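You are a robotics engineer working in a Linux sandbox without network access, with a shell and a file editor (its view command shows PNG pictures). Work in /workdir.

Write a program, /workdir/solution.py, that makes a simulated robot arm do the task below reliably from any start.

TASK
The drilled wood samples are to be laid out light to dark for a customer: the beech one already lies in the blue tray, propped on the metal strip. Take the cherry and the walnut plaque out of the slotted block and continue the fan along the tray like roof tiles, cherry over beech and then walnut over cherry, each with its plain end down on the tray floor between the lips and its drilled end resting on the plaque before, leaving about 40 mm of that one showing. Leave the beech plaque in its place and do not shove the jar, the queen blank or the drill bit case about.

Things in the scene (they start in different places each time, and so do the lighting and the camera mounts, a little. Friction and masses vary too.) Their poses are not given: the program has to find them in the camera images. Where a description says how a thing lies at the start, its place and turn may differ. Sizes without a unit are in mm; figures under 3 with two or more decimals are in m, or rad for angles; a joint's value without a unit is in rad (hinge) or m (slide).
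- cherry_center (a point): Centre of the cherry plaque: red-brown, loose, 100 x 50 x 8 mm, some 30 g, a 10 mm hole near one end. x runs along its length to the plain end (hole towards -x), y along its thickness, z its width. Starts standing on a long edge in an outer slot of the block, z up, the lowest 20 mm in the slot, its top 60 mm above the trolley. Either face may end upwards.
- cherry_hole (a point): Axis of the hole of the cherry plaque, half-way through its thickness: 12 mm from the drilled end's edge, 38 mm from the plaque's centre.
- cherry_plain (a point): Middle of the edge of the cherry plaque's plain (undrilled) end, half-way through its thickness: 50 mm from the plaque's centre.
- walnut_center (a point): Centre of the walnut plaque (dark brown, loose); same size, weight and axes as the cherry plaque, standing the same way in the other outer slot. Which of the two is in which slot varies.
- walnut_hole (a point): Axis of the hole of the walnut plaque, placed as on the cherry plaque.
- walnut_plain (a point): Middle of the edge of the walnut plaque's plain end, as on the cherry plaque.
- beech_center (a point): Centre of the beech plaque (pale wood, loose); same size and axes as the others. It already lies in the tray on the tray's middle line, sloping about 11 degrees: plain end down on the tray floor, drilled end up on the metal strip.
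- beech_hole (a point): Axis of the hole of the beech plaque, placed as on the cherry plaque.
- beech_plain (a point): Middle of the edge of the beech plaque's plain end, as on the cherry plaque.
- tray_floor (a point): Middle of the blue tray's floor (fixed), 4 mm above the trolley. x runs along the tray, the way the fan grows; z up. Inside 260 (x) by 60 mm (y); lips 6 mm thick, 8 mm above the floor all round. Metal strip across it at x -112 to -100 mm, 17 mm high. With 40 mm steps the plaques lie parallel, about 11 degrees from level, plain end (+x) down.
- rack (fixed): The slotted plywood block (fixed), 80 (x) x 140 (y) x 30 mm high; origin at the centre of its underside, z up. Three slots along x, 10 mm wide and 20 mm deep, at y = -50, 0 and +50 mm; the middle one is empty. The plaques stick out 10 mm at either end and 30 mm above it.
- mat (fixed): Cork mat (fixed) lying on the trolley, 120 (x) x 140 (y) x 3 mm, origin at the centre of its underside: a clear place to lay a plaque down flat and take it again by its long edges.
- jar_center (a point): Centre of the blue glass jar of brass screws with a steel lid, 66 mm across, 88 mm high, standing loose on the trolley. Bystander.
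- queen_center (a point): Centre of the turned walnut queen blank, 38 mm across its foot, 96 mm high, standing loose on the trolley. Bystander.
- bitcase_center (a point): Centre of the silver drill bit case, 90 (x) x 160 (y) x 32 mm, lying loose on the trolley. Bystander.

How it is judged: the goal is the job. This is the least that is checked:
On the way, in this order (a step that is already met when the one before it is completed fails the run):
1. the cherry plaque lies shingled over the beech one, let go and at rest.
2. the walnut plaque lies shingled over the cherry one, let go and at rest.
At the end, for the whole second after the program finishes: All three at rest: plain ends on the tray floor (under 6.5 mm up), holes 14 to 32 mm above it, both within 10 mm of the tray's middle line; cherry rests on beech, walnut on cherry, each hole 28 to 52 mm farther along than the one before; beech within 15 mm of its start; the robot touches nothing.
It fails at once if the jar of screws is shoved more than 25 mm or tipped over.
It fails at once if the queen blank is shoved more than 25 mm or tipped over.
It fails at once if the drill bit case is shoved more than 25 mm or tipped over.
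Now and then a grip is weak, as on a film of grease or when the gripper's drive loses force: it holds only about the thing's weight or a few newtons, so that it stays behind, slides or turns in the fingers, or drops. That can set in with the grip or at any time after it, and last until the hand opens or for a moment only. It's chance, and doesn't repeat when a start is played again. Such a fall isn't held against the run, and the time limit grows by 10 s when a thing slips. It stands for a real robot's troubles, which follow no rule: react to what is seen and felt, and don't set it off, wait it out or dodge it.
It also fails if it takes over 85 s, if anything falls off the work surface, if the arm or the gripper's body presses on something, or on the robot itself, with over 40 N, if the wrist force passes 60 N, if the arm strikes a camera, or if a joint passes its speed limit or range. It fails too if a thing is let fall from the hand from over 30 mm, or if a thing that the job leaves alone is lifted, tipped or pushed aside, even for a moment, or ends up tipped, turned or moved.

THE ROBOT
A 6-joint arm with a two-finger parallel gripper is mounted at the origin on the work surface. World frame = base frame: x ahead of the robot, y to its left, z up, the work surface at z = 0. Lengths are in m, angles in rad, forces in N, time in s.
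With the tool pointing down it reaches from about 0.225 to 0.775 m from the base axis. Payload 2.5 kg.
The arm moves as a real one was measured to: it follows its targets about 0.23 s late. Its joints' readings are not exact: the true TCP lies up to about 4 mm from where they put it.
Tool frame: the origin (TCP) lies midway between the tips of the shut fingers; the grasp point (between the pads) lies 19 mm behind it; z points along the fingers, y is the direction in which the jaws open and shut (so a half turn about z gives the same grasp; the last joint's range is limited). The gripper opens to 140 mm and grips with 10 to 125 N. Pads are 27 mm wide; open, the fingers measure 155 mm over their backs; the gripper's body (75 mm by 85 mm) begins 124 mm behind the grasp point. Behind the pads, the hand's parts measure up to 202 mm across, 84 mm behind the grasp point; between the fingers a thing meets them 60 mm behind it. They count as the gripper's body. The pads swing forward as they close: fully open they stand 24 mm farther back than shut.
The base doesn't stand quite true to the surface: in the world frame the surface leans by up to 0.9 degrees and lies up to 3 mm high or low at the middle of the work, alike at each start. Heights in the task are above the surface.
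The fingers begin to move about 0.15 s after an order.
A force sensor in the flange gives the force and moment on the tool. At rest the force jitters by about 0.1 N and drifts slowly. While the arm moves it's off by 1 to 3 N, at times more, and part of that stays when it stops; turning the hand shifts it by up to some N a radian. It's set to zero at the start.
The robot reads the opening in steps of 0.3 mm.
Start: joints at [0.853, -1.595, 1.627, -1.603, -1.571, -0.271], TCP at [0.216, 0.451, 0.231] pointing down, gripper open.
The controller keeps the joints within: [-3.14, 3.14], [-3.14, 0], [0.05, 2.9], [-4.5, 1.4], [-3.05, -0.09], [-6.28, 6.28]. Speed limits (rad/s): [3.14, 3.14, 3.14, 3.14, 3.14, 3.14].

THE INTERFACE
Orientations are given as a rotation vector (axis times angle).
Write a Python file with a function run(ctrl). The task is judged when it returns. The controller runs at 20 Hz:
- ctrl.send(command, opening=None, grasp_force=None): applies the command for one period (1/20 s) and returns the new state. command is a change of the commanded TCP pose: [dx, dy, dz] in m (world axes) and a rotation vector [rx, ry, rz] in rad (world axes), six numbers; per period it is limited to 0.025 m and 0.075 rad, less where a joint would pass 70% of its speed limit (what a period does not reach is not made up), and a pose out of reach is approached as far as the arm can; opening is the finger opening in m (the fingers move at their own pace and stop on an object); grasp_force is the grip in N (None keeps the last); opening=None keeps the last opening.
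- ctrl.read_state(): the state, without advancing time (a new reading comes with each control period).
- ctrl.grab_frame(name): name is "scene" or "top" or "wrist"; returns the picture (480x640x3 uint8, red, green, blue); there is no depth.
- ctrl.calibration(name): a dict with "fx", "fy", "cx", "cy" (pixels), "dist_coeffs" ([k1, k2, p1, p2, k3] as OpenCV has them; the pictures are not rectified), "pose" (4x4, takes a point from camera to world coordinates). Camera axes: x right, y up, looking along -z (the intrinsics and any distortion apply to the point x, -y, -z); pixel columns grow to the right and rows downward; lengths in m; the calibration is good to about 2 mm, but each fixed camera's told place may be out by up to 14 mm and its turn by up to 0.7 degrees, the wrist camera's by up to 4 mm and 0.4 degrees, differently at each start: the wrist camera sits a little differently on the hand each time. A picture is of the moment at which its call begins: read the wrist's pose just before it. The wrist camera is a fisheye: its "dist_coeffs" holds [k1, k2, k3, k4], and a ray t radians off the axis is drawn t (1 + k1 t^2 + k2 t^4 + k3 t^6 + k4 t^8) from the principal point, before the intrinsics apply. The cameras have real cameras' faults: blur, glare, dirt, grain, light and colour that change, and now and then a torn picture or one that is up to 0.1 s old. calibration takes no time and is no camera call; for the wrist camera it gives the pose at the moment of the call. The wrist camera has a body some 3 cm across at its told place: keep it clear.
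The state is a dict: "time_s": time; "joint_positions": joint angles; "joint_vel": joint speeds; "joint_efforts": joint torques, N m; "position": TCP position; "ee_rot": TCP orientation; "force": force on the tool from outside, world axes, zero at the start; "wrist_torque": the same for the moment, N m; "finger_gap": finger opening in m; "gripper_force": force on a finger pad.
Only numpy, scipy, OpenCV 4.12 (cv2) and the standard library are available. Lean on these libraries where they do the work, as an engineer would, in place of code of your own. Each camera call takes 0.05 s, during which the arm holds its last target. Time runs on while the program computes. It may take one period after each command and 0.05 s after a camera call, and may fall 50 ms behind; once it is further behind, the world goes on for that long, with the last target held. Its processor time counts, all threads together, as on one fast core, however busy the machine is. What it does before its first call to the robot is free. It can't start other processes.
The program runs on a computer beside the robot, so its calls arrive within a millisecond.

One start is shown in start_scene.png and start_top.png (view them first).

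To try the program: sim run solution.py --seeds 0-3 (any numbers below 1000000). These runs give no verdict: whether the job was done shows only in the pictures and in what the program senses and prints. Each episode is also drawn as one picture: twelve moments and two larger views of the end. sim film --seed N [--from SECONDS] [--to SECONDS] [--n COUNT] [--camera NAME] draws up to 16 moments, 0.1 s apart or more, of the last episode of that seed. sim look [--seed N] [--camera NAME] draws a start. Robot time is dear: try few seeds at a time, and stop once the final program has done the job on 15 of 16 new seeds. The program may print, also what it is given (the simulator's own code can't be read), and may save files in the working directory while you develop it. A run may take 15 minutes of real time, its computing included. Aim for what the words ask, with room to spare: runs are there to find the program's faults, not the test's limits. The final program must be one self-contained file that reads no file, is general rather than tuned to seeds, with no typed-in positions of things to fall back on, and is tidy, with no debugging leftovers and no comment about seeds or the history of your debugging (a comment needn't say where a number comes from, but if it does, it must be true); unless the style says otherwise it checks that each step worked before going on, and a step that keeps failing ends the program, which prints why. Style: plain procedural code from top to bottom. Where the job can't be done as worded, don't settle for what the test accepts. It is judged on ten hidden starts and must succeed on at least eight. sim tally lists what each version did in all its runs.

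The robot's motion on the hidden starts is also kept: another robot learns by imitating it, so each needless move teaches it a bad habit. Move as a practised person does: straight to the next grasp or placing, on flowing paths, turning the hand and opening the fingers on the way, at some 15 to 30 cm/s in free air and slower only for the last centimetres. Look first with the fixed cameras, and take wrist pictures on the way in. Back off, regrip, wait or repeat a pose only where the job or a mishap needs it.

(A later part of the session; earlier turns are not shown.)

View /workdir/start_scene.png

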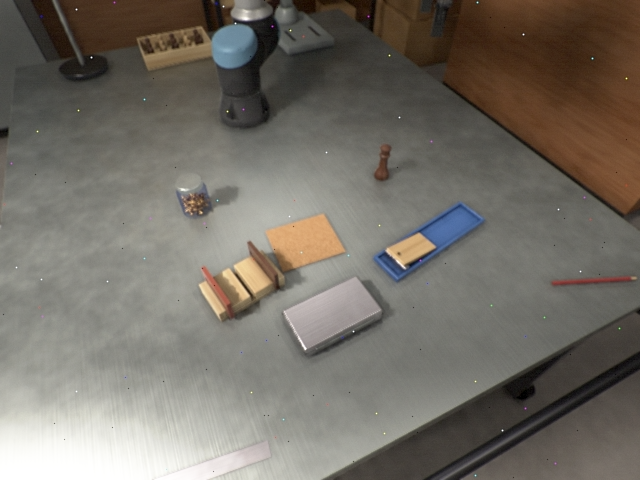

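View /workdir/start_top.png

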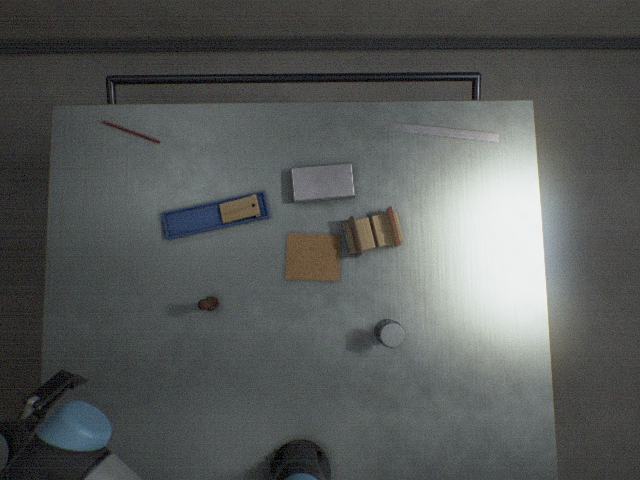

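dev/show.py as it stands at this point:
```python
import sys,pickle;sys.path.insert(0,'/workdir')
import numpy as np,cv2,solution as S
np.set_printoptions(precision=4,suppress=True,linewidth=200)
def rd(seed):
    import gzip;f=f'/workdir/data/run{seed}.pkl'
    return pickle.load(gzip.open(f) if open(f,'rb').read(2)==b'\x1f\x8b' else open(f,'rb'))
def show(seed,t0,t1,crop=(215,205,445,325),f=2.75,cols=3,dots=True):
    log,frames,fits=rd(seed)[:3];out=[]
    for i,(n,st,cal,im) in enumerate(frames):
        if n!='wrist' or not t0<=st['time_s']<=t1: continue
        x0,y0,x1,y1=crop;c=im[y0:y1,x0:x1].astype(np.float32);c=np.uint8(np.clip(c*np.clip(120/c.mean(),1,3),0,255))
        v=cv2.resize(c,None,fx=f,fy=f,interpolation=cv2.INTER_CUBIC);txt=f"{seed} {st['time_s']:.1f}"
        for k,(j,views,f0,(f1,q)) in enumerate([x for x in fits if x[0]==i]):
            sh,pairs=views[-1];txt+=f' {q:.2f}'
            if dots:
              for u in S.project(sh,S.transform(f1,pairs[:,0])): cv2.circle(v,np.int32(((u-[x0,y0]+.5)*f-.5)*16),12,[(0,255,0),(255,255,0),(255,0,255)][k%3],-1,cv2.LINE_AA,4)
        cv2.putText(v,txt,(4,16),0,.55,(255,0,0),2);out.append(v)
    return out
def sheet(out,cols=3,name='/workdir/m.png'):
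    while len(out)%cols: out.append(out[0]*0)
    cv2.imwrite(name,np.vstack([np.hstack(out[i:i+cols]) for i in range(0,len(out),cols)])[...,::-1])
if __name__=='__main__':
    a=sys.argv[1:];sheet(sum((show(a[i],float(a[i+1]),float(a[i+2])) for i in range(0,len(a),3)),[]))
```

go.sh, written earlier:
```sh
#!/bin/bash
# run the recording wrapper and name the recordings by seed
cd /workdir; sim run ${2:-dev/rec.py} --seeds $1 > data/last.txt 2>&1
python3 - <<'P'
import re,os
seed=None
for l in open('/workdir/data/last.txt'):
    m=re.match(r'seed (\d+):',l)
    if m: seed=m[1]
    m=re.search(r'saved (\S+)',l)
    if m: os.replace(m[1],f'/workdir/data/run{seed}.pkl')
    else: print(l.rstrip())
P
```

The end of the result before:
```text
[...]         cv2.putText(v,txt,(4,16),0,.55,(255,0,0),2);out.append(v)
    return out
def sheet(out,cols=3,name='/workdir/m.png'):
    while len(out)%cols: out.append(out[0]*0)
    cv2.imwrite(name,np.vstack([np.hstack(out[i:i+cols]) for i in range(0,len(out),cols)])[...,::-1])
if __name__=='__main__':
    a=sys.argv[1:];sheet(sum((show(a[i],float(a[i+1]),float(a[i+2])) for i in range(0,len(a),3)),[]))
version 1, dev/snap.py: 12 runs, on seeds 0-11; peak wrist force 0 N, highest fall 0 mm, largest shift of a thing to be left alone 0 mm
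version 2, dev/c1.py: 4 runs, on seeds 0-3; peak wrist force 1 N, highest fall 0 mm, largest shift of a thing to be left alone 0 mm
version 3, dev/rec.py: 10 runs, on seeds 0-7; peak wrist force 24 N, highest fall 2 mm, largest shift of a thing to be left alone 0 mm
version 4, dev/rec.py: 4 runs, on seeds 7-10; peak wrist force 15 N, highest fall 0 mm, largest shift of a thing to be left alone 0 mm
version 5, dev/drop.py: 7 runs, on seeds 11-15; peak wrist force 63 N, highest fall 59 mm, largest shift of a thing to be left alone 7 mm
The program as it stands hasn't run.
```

```bash
cd /workdir && cat -n solution.py | sed -n '760,826p;1098,1130p'
```

```bash
cd /workdir && dev/go.sh 16-18
```

```text
   760	        shot, frame = look_from_above(arm, scene, name, likely_places(arm, shot, scene, name))
   761	    as_before = 0.1 * frame[:3, 0] @ scene[name][:3, 0]
   762	    scene[name] = frame if hole_evidence(shot, frame) + as_before > 0 else frame @ END_FOR_END
   763	
   764	
   765	# ------------------------------------------------------------------------------------------ choosing a grip
   766	
   767	def make_grip(width, lean, yaw, inset, offset, spare):
   768	    """A grip across the plaque's length or its width, with the tool's pose in the plaque's frame.
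   769	
   770	    The pads' lowest corner is `inset` above the underside, they touch `offset` from the middle, and the
   771	    fingers open `spare` wider than the plaque. The cost favours a full, central grip by the ends that
   772	    finishes with the hand leaning towards the robot and the camera on top.
   773	    """
   774	    by_ends = width > 0.075
   775	    tool = pose(turn=(-lean, 0, 0) if by_ends else (0, lean, 0)) @ pose(turn=(0, 0, yaw)) @ FLIP
   776	    pad = transform(tool, grid((0.0135, 0, 0.015), 0.001) - (0, 0, 0.015 + pad_setback(width)))
   777	    rise = inset - 0.004 - pad[:, 2].min()
   778	    touch = pad[pad[:, 2] + rise < 0.004].mean(0) - ((0, offset, 0) if by_ends else (offset, 0, 0))
   779	    cost = (190 * inset) ** 3 + 15 * abs(offset) + 50 * (0.02 - spare)
   780	    cost += 2 * max(-lean, 0) + 0.8 * max(lean * np.sign(yaw), 0) if by_ends else 0.4
   781	    return {"width": width, "opening": width + spare, "cost": cost, "tool": pose((*-touch[:2], rise)) @ tool}
   782	
   783	
   784	QUARTERS = (-np.pi / 2, np.pi / 2)
   785	USUAL_GRIPS = [make_grip(0.1, *choice, 0.0, 0.02)
   786	               for choice in itertools.product(np.radians(range(-30, 61, 5)), QUARTERS, (0, 0.0025))]
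   787	ALL_GRIPS = USUAL_GRIPS + [make_grip(*choice) for choice in itertools.chain(
   788	    itertools.product([0.1], np.radians(range(-30, 61, 15)), QUARTERS, (0.0025, 0.004), (0, -0.016, 0.016),
   789	                      (0.02, 0.012)),
   790	    itertools.product([0.05], (-0.35, 0, 0.35), (0, np.pi), (0.0025, 0.004), (0, -0.018, 0.018, -0.034, 0.034),
   791	                      (0.02, 0.012)))]
   792	HAND = {gap: hand_points(gap) for gap in {grip[key] for grip in ALL_GRIPS for key in ("width", "opening")}}
   793	
   794	
   795	def release_pose(scene, name, steeper=0.026):
   796	    """A little steeper than it will lie, so that the plain end touches first and the one below is spared."""
   797	    return scene["tray"] @ shingle(foot_of(scene, fan(name)[-1])[0] + STEP, SLOPE + steeper)
   798	
   799	
   800	def mat_poses(scene):
   801	    return [scene["mat"] @ pose((0, 0, 0.007), (0, 0, yaw)) for yaw in np.arange(8) * np.pi / 4]
   802	
   803	
   804	def within_reach(tool):
   805	    """Whether the elbow stays bent and the hand well short of lying level."""
   806	    wrist = tool[:3, 3] - 0.344 * tool[:3, 2]
   807	    if norm(wrist[:2]) < 0.22 or tool[2, 2] > -0.45:
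   808	        return False
   809	    heading = np.arctan2(wrist[1], wrist[0]) - np.arcsin(0.1333 / norm(wrist[:2]))
   810	    side = np.array([-np.sin(heading), np.cos(heading), 0])
   811	    ahead = np.cross(tool[:3, 2], side)
   812	    return 0.25 < norm(wrist - 0.1333 * side - 0.0997 * ahead / norm(ahead) - 0.1625 * UP) < 0.785
   813	
   814	
   815	def box_distance(points, frame, boxes):
   816	    """Least distance of the points from the boxes, made 4 mm wider all round for the error in their place."""
   817	    out = abs(transform(inv(frame), points)[:, None] - boxes[:, 0]) - boxes[:, 1] - (0.004, 0.004, 0)
   818	    return (norm(np.maximum(out, 0), axis=2) + np.minimum(out.max(2), 0)).min(initial=1.0)
   819	
   820	
   821	def crowding(scene, name, tool, gaps):
   822	    """Cost of a hand pose: infinite where it hits something, high where it comes close."""
   823	    points = np.concatenate([transform(tool, HAND[gap]) for gap in gaps])
   824	    low = points[points[:, 2] < 0.075]
   825	    work = [box_distance(low, scene[n], SHAPES[n]) for n in SHAPES if n not in (name, "case")]
   826	    work.append(points[:, 2].min() - scene["mat"][2, 3])
  1098	            find_again(arm, scene, name)
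  1099	            if lies_right(scene, name):
  1100	                return
  1101	    raise RuntimeError(f"the {name} plaque is not in place after {TRIES} tries")
  1102	
  1103	
  1104	def run(ctrl):
  1105	    start = tool_pose(ctrl.read_state())
  1106	    arm = {"ctrl": ctrl, "sent": start, "times": [0.0], "path": [to_numbers(start, 0.0)],
  1107	           "mount": np.eye(4), "doubt": 0.0}
  1108	    try:
  1109	        scene = look_around(arm)
  1110	        for name in ("cherry", "walnut"):
  1111	            shingle_plaque(arm, scene, name)
  1112	            print(f"{name} laid, {1000 * step_of(scene, name):.0f} mm along from the {fan(name)[-1]}")
  1113	    except RuntimeError as reason:
  1114	        print(f"Stopped: {reason}.")
  1115	    follow(arm, 0.6)
```

```text
seed 16: ran (22.47 s, 0.17 s of it while the program computed)
  peaks (forces smoothed over 0.04 s; joint_speed as a share of its limit): {'wrist_N': 11.35, 'joint_speed': 0.45}
  printed:
     0.59 survey mount [0.9 1.3 1.7] [589.  246.5   0. ] [ 508.9 -245.3    0. ] [598.6 253.6   1.5]
     0.59 plan cherry direct 120 lean 45 [ 0.  -0.7  0.7] cost 0.0 0 0
     4.64 approach [ 516.1 -235.4    0.8] [ 516.3 -234.7    0.5] [ 516.6 -236.4    0.9] [ 516.8 -235.9    0.8] hole 0.07 0.56 0.36 0.34
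     9.54 lower [598.  254.    1.2] [597.9 254.8   1.1] [598.  254.9   0.5] hold [ 0.2 -0.1 -0.3] [ 0.3  0.  -0.3] [ 0.3  0.1 -0.2] [ 0.3  0.1 -0.3]
    10.49 touch -0.4
    11.29 laid foot [27.8 -1.5  3.5] [-0.2 11.2 -0.6] hole 0.83
    11.29 cherry laid, 42 mm along from the beech
    11.29 plan walnut direct 120 lean 55 [ 0.  -0.6  0.8] cost 0.0 0.14 0
    13.99 approach [ 518.3 -237.    -0. ] [ 516.8 -238.4    1.3] [ 516.1 -238.9   -6.7] [ 517.1 -237.5    0.7] hole 0.15 0.17 -0.05 0.72
    18.74 lower [597.3 254.6   1.3] [591.4 255.6   0.3] [596.1 255.2   0.7] hold [-0.  -0.5  0.7] [-0.  -0.5  0.6] [ 0.2 -0.4  0.6] [ 0.1 -0.5  0.5]
    19.69 touch -0.6
    20.49 laid foot [69.2  2.   4.2] [-0.1 11.1 -0.2] hole 0.95
    20.49 walnut laid, 41 mm along from the cherry
seed 17: ran (22.88 s, 0.18 s of it while the program computed)
  peaks (forces smoothed over 0.04 s; joint_speed as a share of its limit): {'wrist_N': 16.02, 'joint_speed': 0.42}
  printed:
     0.57 survey mount [-3.3  1.   2.4] [622.2 219.7   0. ] [ 479.9 -276.7   -0. ] [638.2 204.4   1.7]
     0.57 plan cherry direct 120 lean 45 [ 0.  -0.7  0.7] cost 0.0 0 0
     4.83 approach [ 492.7 -293.4    2.8] [ 492.  -290.6    0.3] [ 492.1 -288.6   -1.2] [ 492.6 -289.6    0. ] hole 0.5 2.28 2.21 1.71
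     9.78 lower [637.7 205.4   1.6] [638.3 206.1   1.8] [637.9 206.4   1.3] hold [ 0.2  0.6 -0.9] [ 0.2  0.7 -0.9] [ 0.3  0.7 -1.3] [ 0.3  0.8 -1.3]
    10.62 touch 0.7
    11.43 laid foot [28.7  1.9  3.7] [-0.3 11.  -0.2] hole 0.36
    11.43 cherry laid, 43 mm along from the beech
    11.43 plan walnut direct 120 lean 45 [ 0.  -0.7  0.7] cost 0.0 0 0
    14.28 approach [ 495.6 -294.6    0.9] [ 492.4 -291.2   -0.4] [ 492.7 -291.5    0.5] [ 493.3 -291.6    1.1] hole 0.22 2.3 2.78 2.71
    19.12 lower [637.4 205.8   2.3] [637.5 206.6   2.2] [637.6 206.9   1.7] hold [-0.6 -0.2 -0.6] [-0.2  0.4 -0.1] [ 0.   0.5 -0.4] [ 0.   0.5 -0.7]
    20.07 touch -0.5
    20.88 laid foot [73.3  2.6  3.6] [-0.1 11.1  1.7] hole 1.04
    20.88 walnut laid, 45 mm along from the cherry
seed 18: ran (24.35 s, 0.85 s of it while the program computed)
  peaks (forces smoothed over 0.04 s; joint_speed as a share of its limit): {'wrist_N': 15.72, 'joint_speed': 0.47}
  printed:
     0.59 survey mount [1.2 0.3 2.2] [553.6 214.3  -0. ] [ 588.3 -223.2   -0. ] [549.6 206.8   0.7]
     0.59 plan cherry direct 120 lean 40 [ 0.  -0.8  0.6] cost 0.0 0 0
     4.74 approach - [ 583.9 -231.5   -0.2] [ 583.9 -230.8    0.1] [ 583.9 -229.3    0. ] hole 0.18 0.31 0.54
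     9.54 lower [551.  207.5   0.7] [551.1 208.1   0.6] [550.9 208.    0.5] hold [ 0.4  0.2 -1. ] [ 0.5  0.3 -0.9] [ 0.8  0.9 -0.6] [ 1.1  1.1 -0.8]
    10.39 touch 1.1
    11.19 laid foot [29.5  1.6  3.6] [-0.3 10.8 -0.1] hole 0.11
    11.19 cherry laid, 44 mm along from the beech
    11.19 plan walnut direct 120 lean -30 [0.  0.9 0.5] cost 1.05 0 0
    14.04 approach [ 586.1 -237.2    2.2] [ 586.1 -235.1    2.2] [ 586.2 -236.4    1.3] [ 586.3 -235.6    1.4] hole 0.6 0.63 1.14 1.04
    18.74 lower [563.7 203.6   0.7] [557.8 207.    0.6] [552.2 208.    0.2] hold [-0.2 -0.  -0. ] [-0.4  0.2  0.1] [-0.5  0.4  0.2] [-0.4  0.1  0.1]
    19.34 touch 4.2
    20.14 laid foot [72.9 -9.9  3.8] [-0.3 11.  -1.5] hole 0.43
    20.14 walnut: it does not seem to lie right
    Traceback (most recent call last):
      File "/workdir/dev/rec.py", line 41, in run
        try: S.run(p)
             ~~~~~^^^
      File "/workdir/solution.py", line 1111, in run
        shingle_plaque(arm, scene, name)
        ~~~~~~~~~~~~~~^^^^^^^^^^^^^^^^^^
      File "/workdir/solution.py", line 1098, in shingle_plaque
        find_again(arm, scene, name)
        ~~~~~~~~~~^^^^^^^^^^^^^^^^^^
      File "/workdir/solution.py", line 760, in find_again
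        shot, frame = look_from_above(arm, scene, name, likely_places(arm, shot, scene, name))
                      ~~~~~~~~~~~~~~~^^^^^^^^^^^^^^^^^^^^^^^^^^^^^^^^^^^^^^^^^^^^^^^^^^^^^^^^^
      File "/workdir/solution.py", line 741, in look_from_above
        frame, score = fit_anyhow(shot, scene, name, spot)
                       ~~~~~~~~~~^^^^^^^^^^^^^^^^^^^^^^^^^
      File "/workdir/dev/rec.py", line 22, in g
        def g(*a,**k): r=o(*a,**k);f(r,*a);return r
                         ~^^^^^^^^
      File "/workdir/solution.py", line 695, in fit_anyhow
        measure_neighbours(shot, scene, name, frame)
        ~~~~~~~~~~~~~~~~~~^^^^^^^^^^^^^^^^^^^^^^^^^^
      File "/workdir/solution.py", line 705, in measure_neighbours
        block = ["rack"] + [other_of(name)] * in_slot(scene, other_of(name))
                           ~~~~~~~~~~~~~~~~~^~~~~~~~~~~~~~~~~~~~~~~~~~~~~~~~
    TypeError: can't multiply sequence by non-int of type 'numpy.bool'

seed 16 drawn, picture: /workdir/pics/film_40_16.png
seed 17 drawn, picture: /workdir/pics/film_40_17.png
seed 18 drawn, picture: /workdir/pics/film_40_18.png
3 run
```

```bash
cd /workdir && python3 dev/show.py 18 16 20.3 16 16.5 20.6
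```

View /workdir/m.png

View /workdir/pics/film_40_18.png

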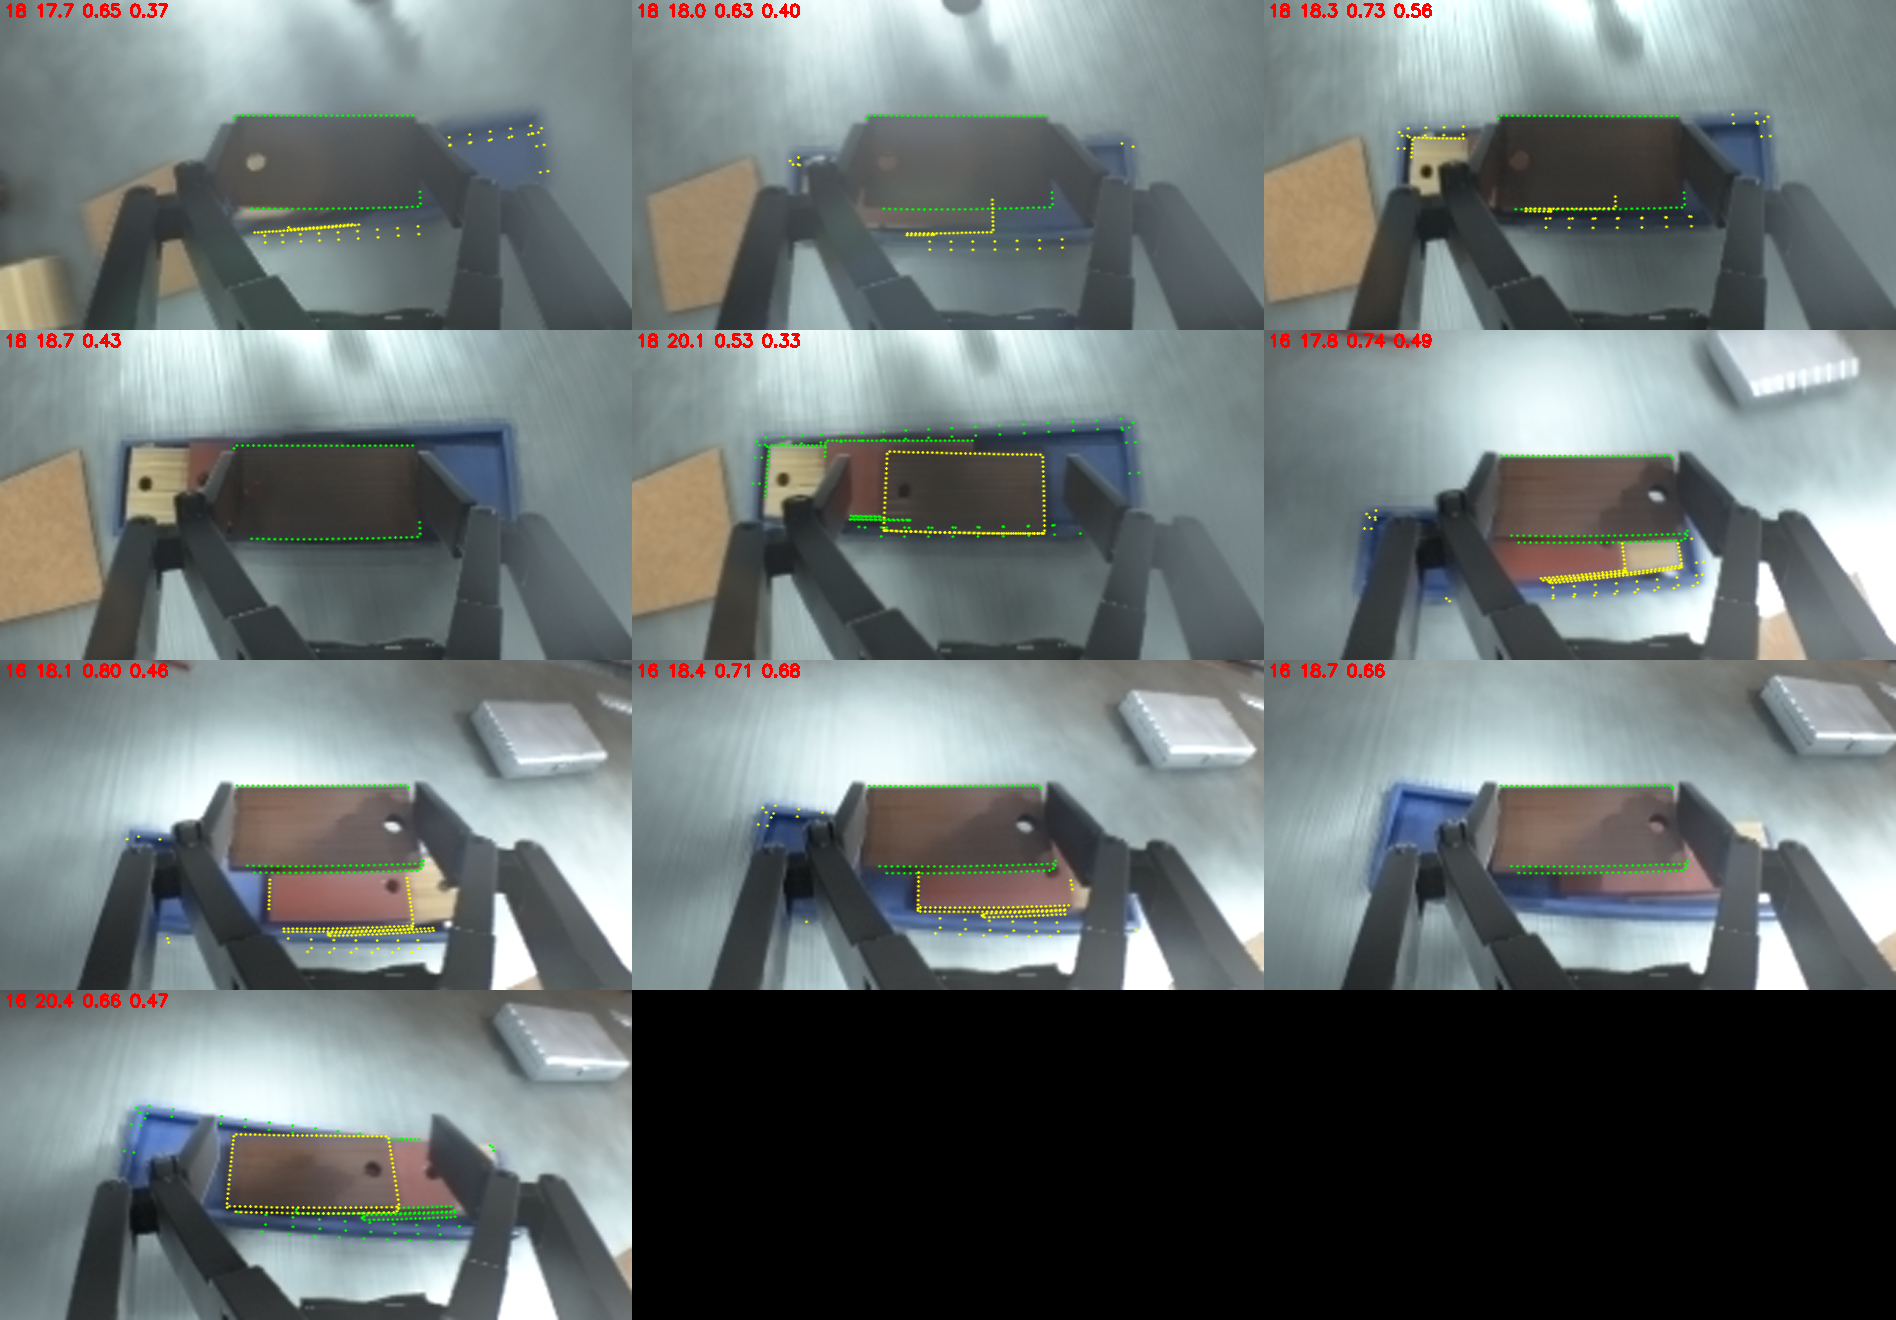

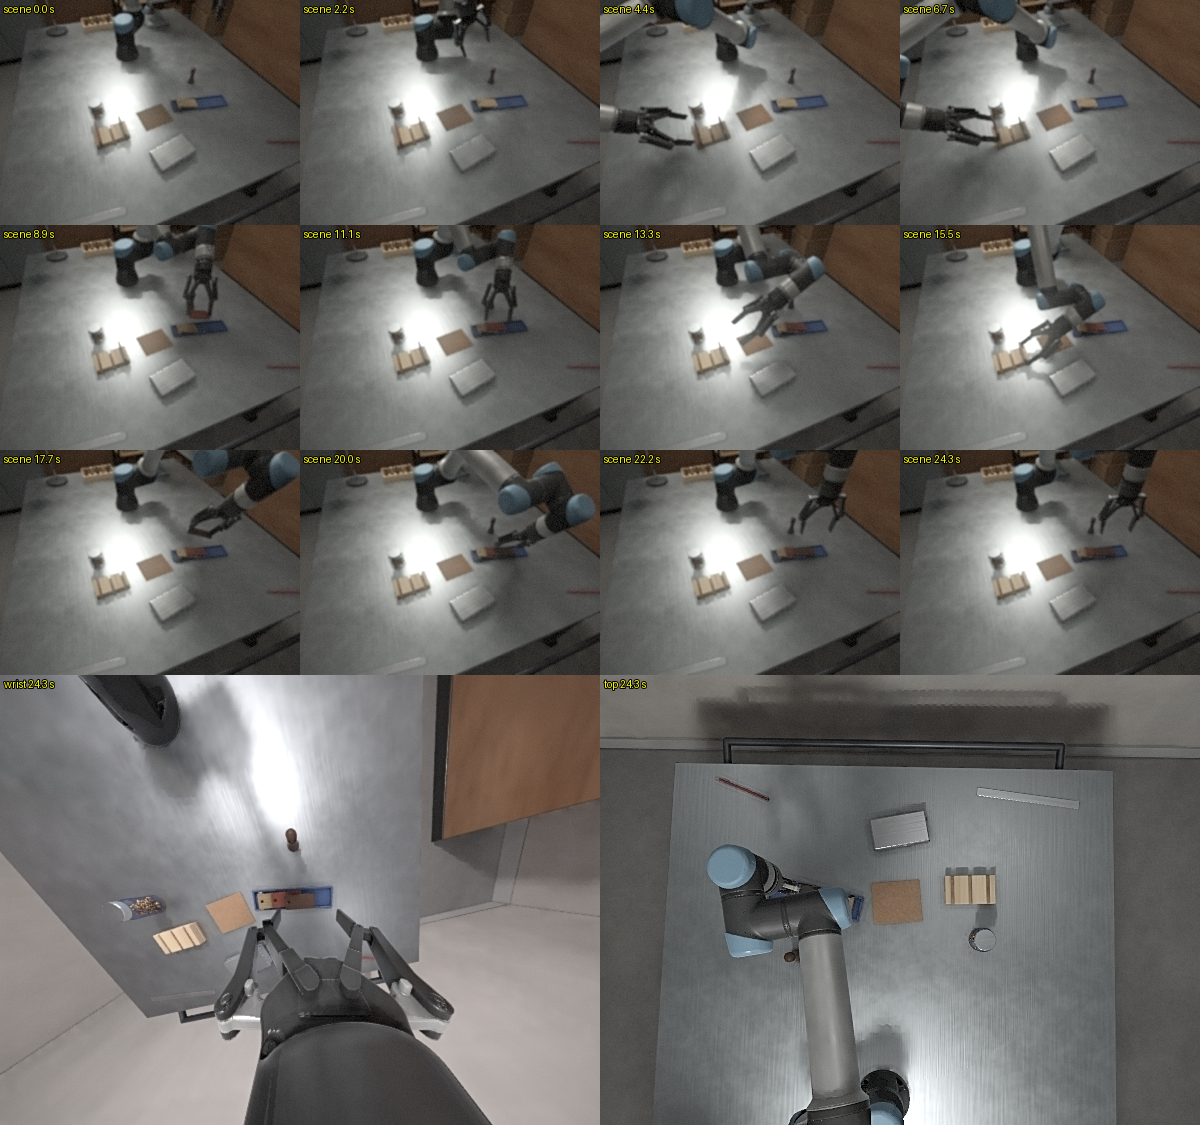

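```bash
cd /workdir && cat > dev/trayset.py <<'E'
import sys,pickle,glob,re;sys.path.insert(0,'/workdir');sys.path.insert(0,'/workdir/dev')
import numpy as np,solution as S
from show import rd
from numpy.linalg import inv,norm
out=[]
for f in sorted(glob.glob('/workdir/data/run*.pkl'),key=lambda f:int(re.search(r'run(\d+)',f)[1])):
    seed=int(re.search(r'run(\d+)',f)[1])
    try: log,frames,fits=rd(seed)[:3]
    except Exception as e: print(seed,e);continue
    by={}
    for i,views,f0,(f1,q) in fits: by.setdefault(i,[]).append((views[-1][0],views[-1][1],f0,f1,q))
    idx=sorted(by);top=by[idx[0]][0][3]
    st=[i for i in idx if frames[i][0]=='wrist' and frames[i][1]['time_s']<1]
    tray=top.copy();tray[:3,3]=by[st[-1]][-1][3][:3,3]
    groups=[];last=-9
    for i in idx:
        sh=by[i][0][0];t=frames[i][1]['time_s']
        if frames[i][0]=='wrist' and .09<sh['gap']<.1 and norm(sh['tool'][:2,3]-tray[:2,3])<.2:
            if t-last>1.5: groups.append([])
            groups[-1].append(i);last=t
    cherry=None
    for k,g in enumerate(groups[:2]):
        shots=[dict(by[i][0][0],image=frames[i][3]) for i in g];held=[by[i][0][3] for i in g]
        old=[(by[i][1][3],by[i][1][4]) for i in g if len(by[i])>1]
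        nxt=[i for i in idx if i>g[-1]]
        if not nxt or len(g)!=4 or len(by[nxt[0]])<2 or (k and cherry is None): break
        after=by[nxt[0]]
        out.append(dict(seed=seed,name=['cherry','walnut'][k],shots=shots,held=held,tray=tray,cherry=cherry,old=old,after=after[0][3]))
        cherry=inv(after[0][3])@after[1][3];tray=S.median_pose([o[0] for o in old])
print([(o['seed'],o['name'][0]) for o in out]);pickle.dump(out,open('/workdir/data/trayset.p','wb'))
E
python3 dev/trayset.py
cat > dev/trayeval.py <<'E'
import sys,pickle;sys.path.insert(0,'/workdir')
import numpy as np,solution as S
from numpy.linalg import inv,norm
np.set_printoptions(precision=1,suppress=True,linewidth=220,floatmode='fixed',sign=' ')
D=pickle.load(open('/workdir/data/trayset.p','rb'))
def sc(o):
    s={n:S.pose((5,5,0)) for n in [*S.SHAPES,*S.ROUND]};s['tray']=o['tray'];s['beech']=o['tray']@S.shingle(-.0145,S.SLOPE)
    if o['name']=='walnut': s['cherry']=o['tray']@o['cherry']
    return s
if __name__=='__main__':
  for o in D:
    s=sc(o);row=[]
    for sh,h in zip(o['shots'],o['held']):
        sh=dict(sh,image=np.float32(sh['image']));s[o['name']]=h
        pairs=S.visible_edges(sh,s,S.fan(o['name']))
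        if len(pairs)<20: row.append('      few'.ljust(32));continue
        f,sco=S.search(sh,s['tray'],pairs[::1+len(pairs)//200],S.grid((.01,.01,0),.002))
        f,q=S.refine([(sh,pairs)],f,S.TRAY_PLAY)
        row.append(f"{(inv(o['tray'])@f)[:3,3]*1000} {len(pairs):3d} {sco:.2f} {q:.2f}".ljust(32))
    print(f"{o['seed']:2d}",o['name'][0],*row,'after',(inv(o['tray'])@o['after'])[:3,3]*1000,sep='|')
E
python3 dev/trayeval.py
```

```text
[(0, 'c'), (0, 'w'), (1, 'c'), (1, 'w'), (2, 'c'), (2, 'w'), (3, 'c'), (3, 'w'), (4, 'c'), (4, 'w'), (5, 'c'), (5, 'w'), (6, 'c'), (6, 'w'), (7, 'c'), (7, 'w'), (8, 'c'), (8, 'w'), (9, 'c'), (9, 'w'), (10, 'c'), (10, 'w'), (11, 'c'), (11, 'w'), (13, 'c'), (14, 'c'), (16, 'c'), (16, 'w'), (17, 'c'), (17, 'w'), (18, 'c'), (18, 'w')]
 0|c|[-2.5 -4.7 -0.3]  68 0.52 0.43  |[-2.7 -2.9 -0.5]  95 0.58 0.63  |[-3.0 -3.1  0.0]  92 0.59 0.55  |[-2.5 -0.6 -1.5]  98 0.61 0.49  |after|[-9.5 -3.7  1.4]
 0|w|[ 0.4 -0.3  0.3]  96 0.56 0.56  |[ 0.7 -0.2 -0.2] 120 0.52 0.57  |[ 0.4  0.5  1.2] 114 0.53 0.50  |[ 0.5 -0.4  0.7] 122 0.57 0.59  |after|[ 7.7  0.0  1.8]
 1|c|[-8.2  0.7 -0.2]  38 0.59 0.66  |[-1.4  1.0 -1.1]  56 0.56 0.45  |[-8.3  0.8  0.2]  64 0.65 0.59  |[-8.1  0.0 -0.4]  72 0.63 0.57  |after|[-2.1  0.7 -0.1]
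 1|w|[-5.5  1.1  0.1]  30 0.65 0.54  |[ 1.0  0.2 -0.6] 121 0.60 0.62  |[ 0.9  0.7  0.1] 141 0.55 0.62  |[ 0.7  0.3  0.1] 139 0.57 0.67  |after|[ 1.0  0.4 -0.2]
 2|c|[ 1.2  1.6 -0.0] 121 0.71 0.71  |[ 1.8  2.0  0.9] 135 0.76 0.71  |[ 1.5  2.5  0.7] 129 0.68 0.56  |[ 1.7  2.4  0.5] 119 0.64 0.51  |after|[ 1.8  2.0 -0.3]
 2|w|[-0.4  2.0  0.4] 143 0.52 0.50  |[ 0.6  2.1  0.1] 161 0.58 0.52  |[ 8.9  5.8 -0.2] 150 0.51 0.41  |[ 0.8  2.7  1.2] 140 0.48 0.49  |after|[ 0.2  4.7  1.6]
 3|c|[-3.8 -2.6 -1.0] 117 0.67 0.64  |[-3.5 -1.9 -0.5] 129 0.72 0.59  |[-4.0 -2.0 -1.2] 137 0.62 0.65  |[-3.9 -1.9 -0.9] 124 0.61 0.62  |after|[-8.3 -3.4 -4.0]
 3|w|[ 1.9 -5.1 -0.0] 132 0.57 0.74  |[ 1.3 -2.1 -0.5] 131 0.58 0.50  |[ 1.3 -4.1  0.4] 106 0.59 0.73  |[ 4.9  1.9  0.0] 122 0.47 0.58  |after|[ 1.0 -4.1 -3.8]
 4|c|[-1.7 -1.4 -0.9] 113 0.63 0.71  |[-1.3 -1.0 -0.5] 130 0.62 0.70  |[-1.4 -1.0 -0.5] 123 0.56 0.66  |[-1.4 -1.0 -1.2] 116 0.63 0.69  |after|[-1.4 -1.0 -0.4]
 4|w|[-0.7  3.5 -0.0]  89 0.55 0.37  |[-0.1 -0.7 -0.2]  60 0.61 0.61  |[ 0.4  3.8  0.3]  91 0.60 0.59  |[-0.1 -0.3 -1.0]  91 0.63 0.66  |after|[-0.1 -0.2 -0.4]
 5|c|[-0.7 -6.1  0.1]  49 0.61 0.39  |[ 0.7  4.2 -0.5] 119 0.59 0.49  |[-6.4 -1.3  0.1] 122 0.60 0.57  |[-0.6 -0.6 -0.1] 119 0.62 0.60  |after|[-6.1 -1.5 -0.0]
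 5|w|[ 0.5 -0.2  0.2]  32 0.60 0.35  |[ 7.7  3.7 -0.0] 141 0.55 0.45  |[ 0.3  0.6  0.4] 134 0.56 0.67  |[ 0.5  0.6  0.1] 136 0.54 0.62  |after|[ 6.5  1.0  0.2]
 6|c|[-7.1 -6.4 -0.4]  52 0.66 0.62  |[-1.5 -0.2  0.2] 118 0.66 0.62  |[-1.1  0.1  0.0] 126 0.63 0.58  |[-1.3 -0.2 -0.6] 120 0.66 0.63  |after|[-2.3  0.4  1.8]
 6|w|[-0.1 -2.1 -0.5]  28 0.56 0.64  |[ 0.3 -0.8 -0.3]  47 0.68 0.74  |[-0.5 -0.5 -0.0] 125 0.64 0.74  |[-0.2 -0.2 -0.0] 123 0.60 0.68  |after|[-0.4 -0.7 -0.8]
 7|c|[-0.8  2.8 -0.4] 105 0.69 0.78  |[-0.4  2.5 -0.4] 137 0.72 0.78  |[-0.1  2.7 -0.5] 131 0.61 0.64  |[-0.2  2.5 -0.7] 116 0.56 0.53  |after|[-0.1  1.2 -2.3]
 7|w|[ 0.0 -0.3 -0.4] 149 0.68 0.81  |[ 0.9  0.0 -0.2] 155 0.63 0.70  |[ 1.4  1.0  0.2] 139 0.43 0.48  |[ 0.7  5.8  1.1] 139 0.42 0.45  |after|[-0.1 -2.7  0.8]
 8|c|[ 0.8  1.1 -0.6] 107 0.70 0.72  |[ 1.1  1.1 -0.1] 138 0.73 0.74  |[ 1.6  1.2 -0.9] 132 0.73 0.76  |[ 1.1  1.2 -0.8] 117 0.78 0.71  |after|[ 1.0  1.4 -0.7]
 8|w|[-0.4 -0.1 -0.3] 131 0.66 0.81  |[-0.6  0.4 -0.6] 142 0.74 0.78  |[-0.4  0.7  0.3] 131 0.69 0.70  |[-0.3  0.8  0.5] 137 0.70 0.65  |after|[-0.1  0.6 -0.0]
 9|c|[-3.0  0.8 -0.8] 100 0.72 0.77  |[-2.1  1.4 -0.7] 130 0.72 0.69  |[-1.9  1.3 -1.1] 133 0.64 0.59  |[-2.1  1.5 -1.0] 118 0.62 0.58  |after|[-2.1  1.3 -1.7]
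 9|w|[-0.9 -0.4 -0.3] 132 0.51 0.65  |[ 0.3  0.4  0.1] 139 0.59 0.59  |[ 0.4  0.8  0.8] 136 0.47 0.60  |[ 0.3  1.0  1.0] 135 0.55 0.62  |after|[ 0.3  0.7  1.2]
10|c|[-2.4 -1.1  0.3] 101 0.71 0.78  |[-1.7 -1.4  0.1] 131 0.71 0.67  |[-1.4 -1.0 -0.4] 134 0.63 0.55  |[ 1.8 -1.0 -0.4] 118 0.53 0.49  |after|[-1.6 -0.8  0.2]
10|w|[-0.5  0.4  0.4] 171 0.72 0.78  |[-0.0  0.6  0.2] 172 0.68 0.77  |[-0.0  1.8  0.8] 154 0.65 0.59  |[ 0.5  0.5  0.7] 156 0.54 0.68  |after|[ 0.3 -0.0  0.3]
11|c|[ 0.6  3.8  1.5] 166 0.65 0.59  |[ 2.1  4.0  0.6] 168 0.65 0.69  |[ 2.2  3.7  0.3] 165 0.66 0.76  |[ 2.2  4.0  0.2] 164 0.61 0.63  |after|[ 2.4  3.0  0.4]
11|w|[-0.5  0.2  0.7] 243 0.62 0.60  |[-0.1 -0.4 -0.6] 242 0.66 0.71  |[-0.0 -0.5 -0.8] 236 0.65 0.58  |[ 0.2 -0.4 -0.8] 233 0.55 0.58  |after|[ 0.1  0.3 -0.9]
13|c|[ 0.2  1.9  1.5] 226 0.53 0.63  |[-0.3  2.6 -2.9] 202 0.48 0.69  |[ 2.2  1.9 -0.4] 187 0.53 0.52  |[ 0.9  2.6 -1.9] 165 0.57 0.56  |after|[ 2.1  2.1 -0.7]
14|c|[-1.1 -0.5 -0.4]  89 0.65 0.58  |[-0.5 -0.7 -0.0] 136 0.76 0.71  |[-0.3 -0.6  0.1] 133 0.68 0.68  |[ 0.1  0.0  1.1] 117 0.69 0.66  |after|[-18.0   0.5  12.8]
16|c|[ 0.4  0.7 -0.2] 108 0.61 0.68  |[ 1.2  0.9 -0.3] 138 0.69 0.76  |[ 1.3  0.7 -1.0] 133 0.68 0.63  |[ 1.3  0.6 -1.4] 119 0.66 0.61  |after|[ 1.1  0.4 -1.6]
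16|w|[-0.3  0.7  0.2] 164 0.59 0.49  |[ 0.1  0.5 -0.9] 160 0.62 0.53  |[ 0.3  1.9 -0.4] 149 0.62 0.66  |[-0.2  2.2  0.4] 131 0.59 0.63  |after|[ 0.3  1.6 -0.6]
17|c|[ 1.0  0.5 -0.2] 106 0.69 0.66  |[ 1.8  0.0  0.1] 134 0.69 0.76  |[ 2.0  0.6 -0.4] 132 0.69 0.74  |[ 1.7  0.4 -0.4] 116 0.62 0.60  |after|[ 1.7  0.2 -0.7]
17|w|[-0.4  0.4  0.7] 130 0.58 0.65  |[ 0.3  0.4  0.4] 130 0.72 0.75  |[ 0.7  0.3  0.0] 115 0.65 0.78  |[ 0.6  0.1  0.1] 117 0.68 0.70  |after|[ 0.3 -0.1 -0.2]
18|c|[ 0.9 -1.2  0.0]  78 0.51 0.63  |[ 1.6 -1.2 -0.1] 136 0.62 0.75  |[ 1.4 -0.9  0.2] 130 0.61 0.73  |[ 1.5 -0.7 -0.3] 118 0.57 0.67  |after|[ 1.1  0.2  1.7]
18|w|[ -1.5 -13.2   0.1]  85 0.46 0.37|[-0.4 -1.5 -0.1]  83 0.34 0.39  |[ 0.2 -0.9 -0.3]  89 0.65 0.64  |[-0.2  3.6 -0.8] 127 0.66 0.56  |after|[ 0.3 -0.8 -0.3]
```

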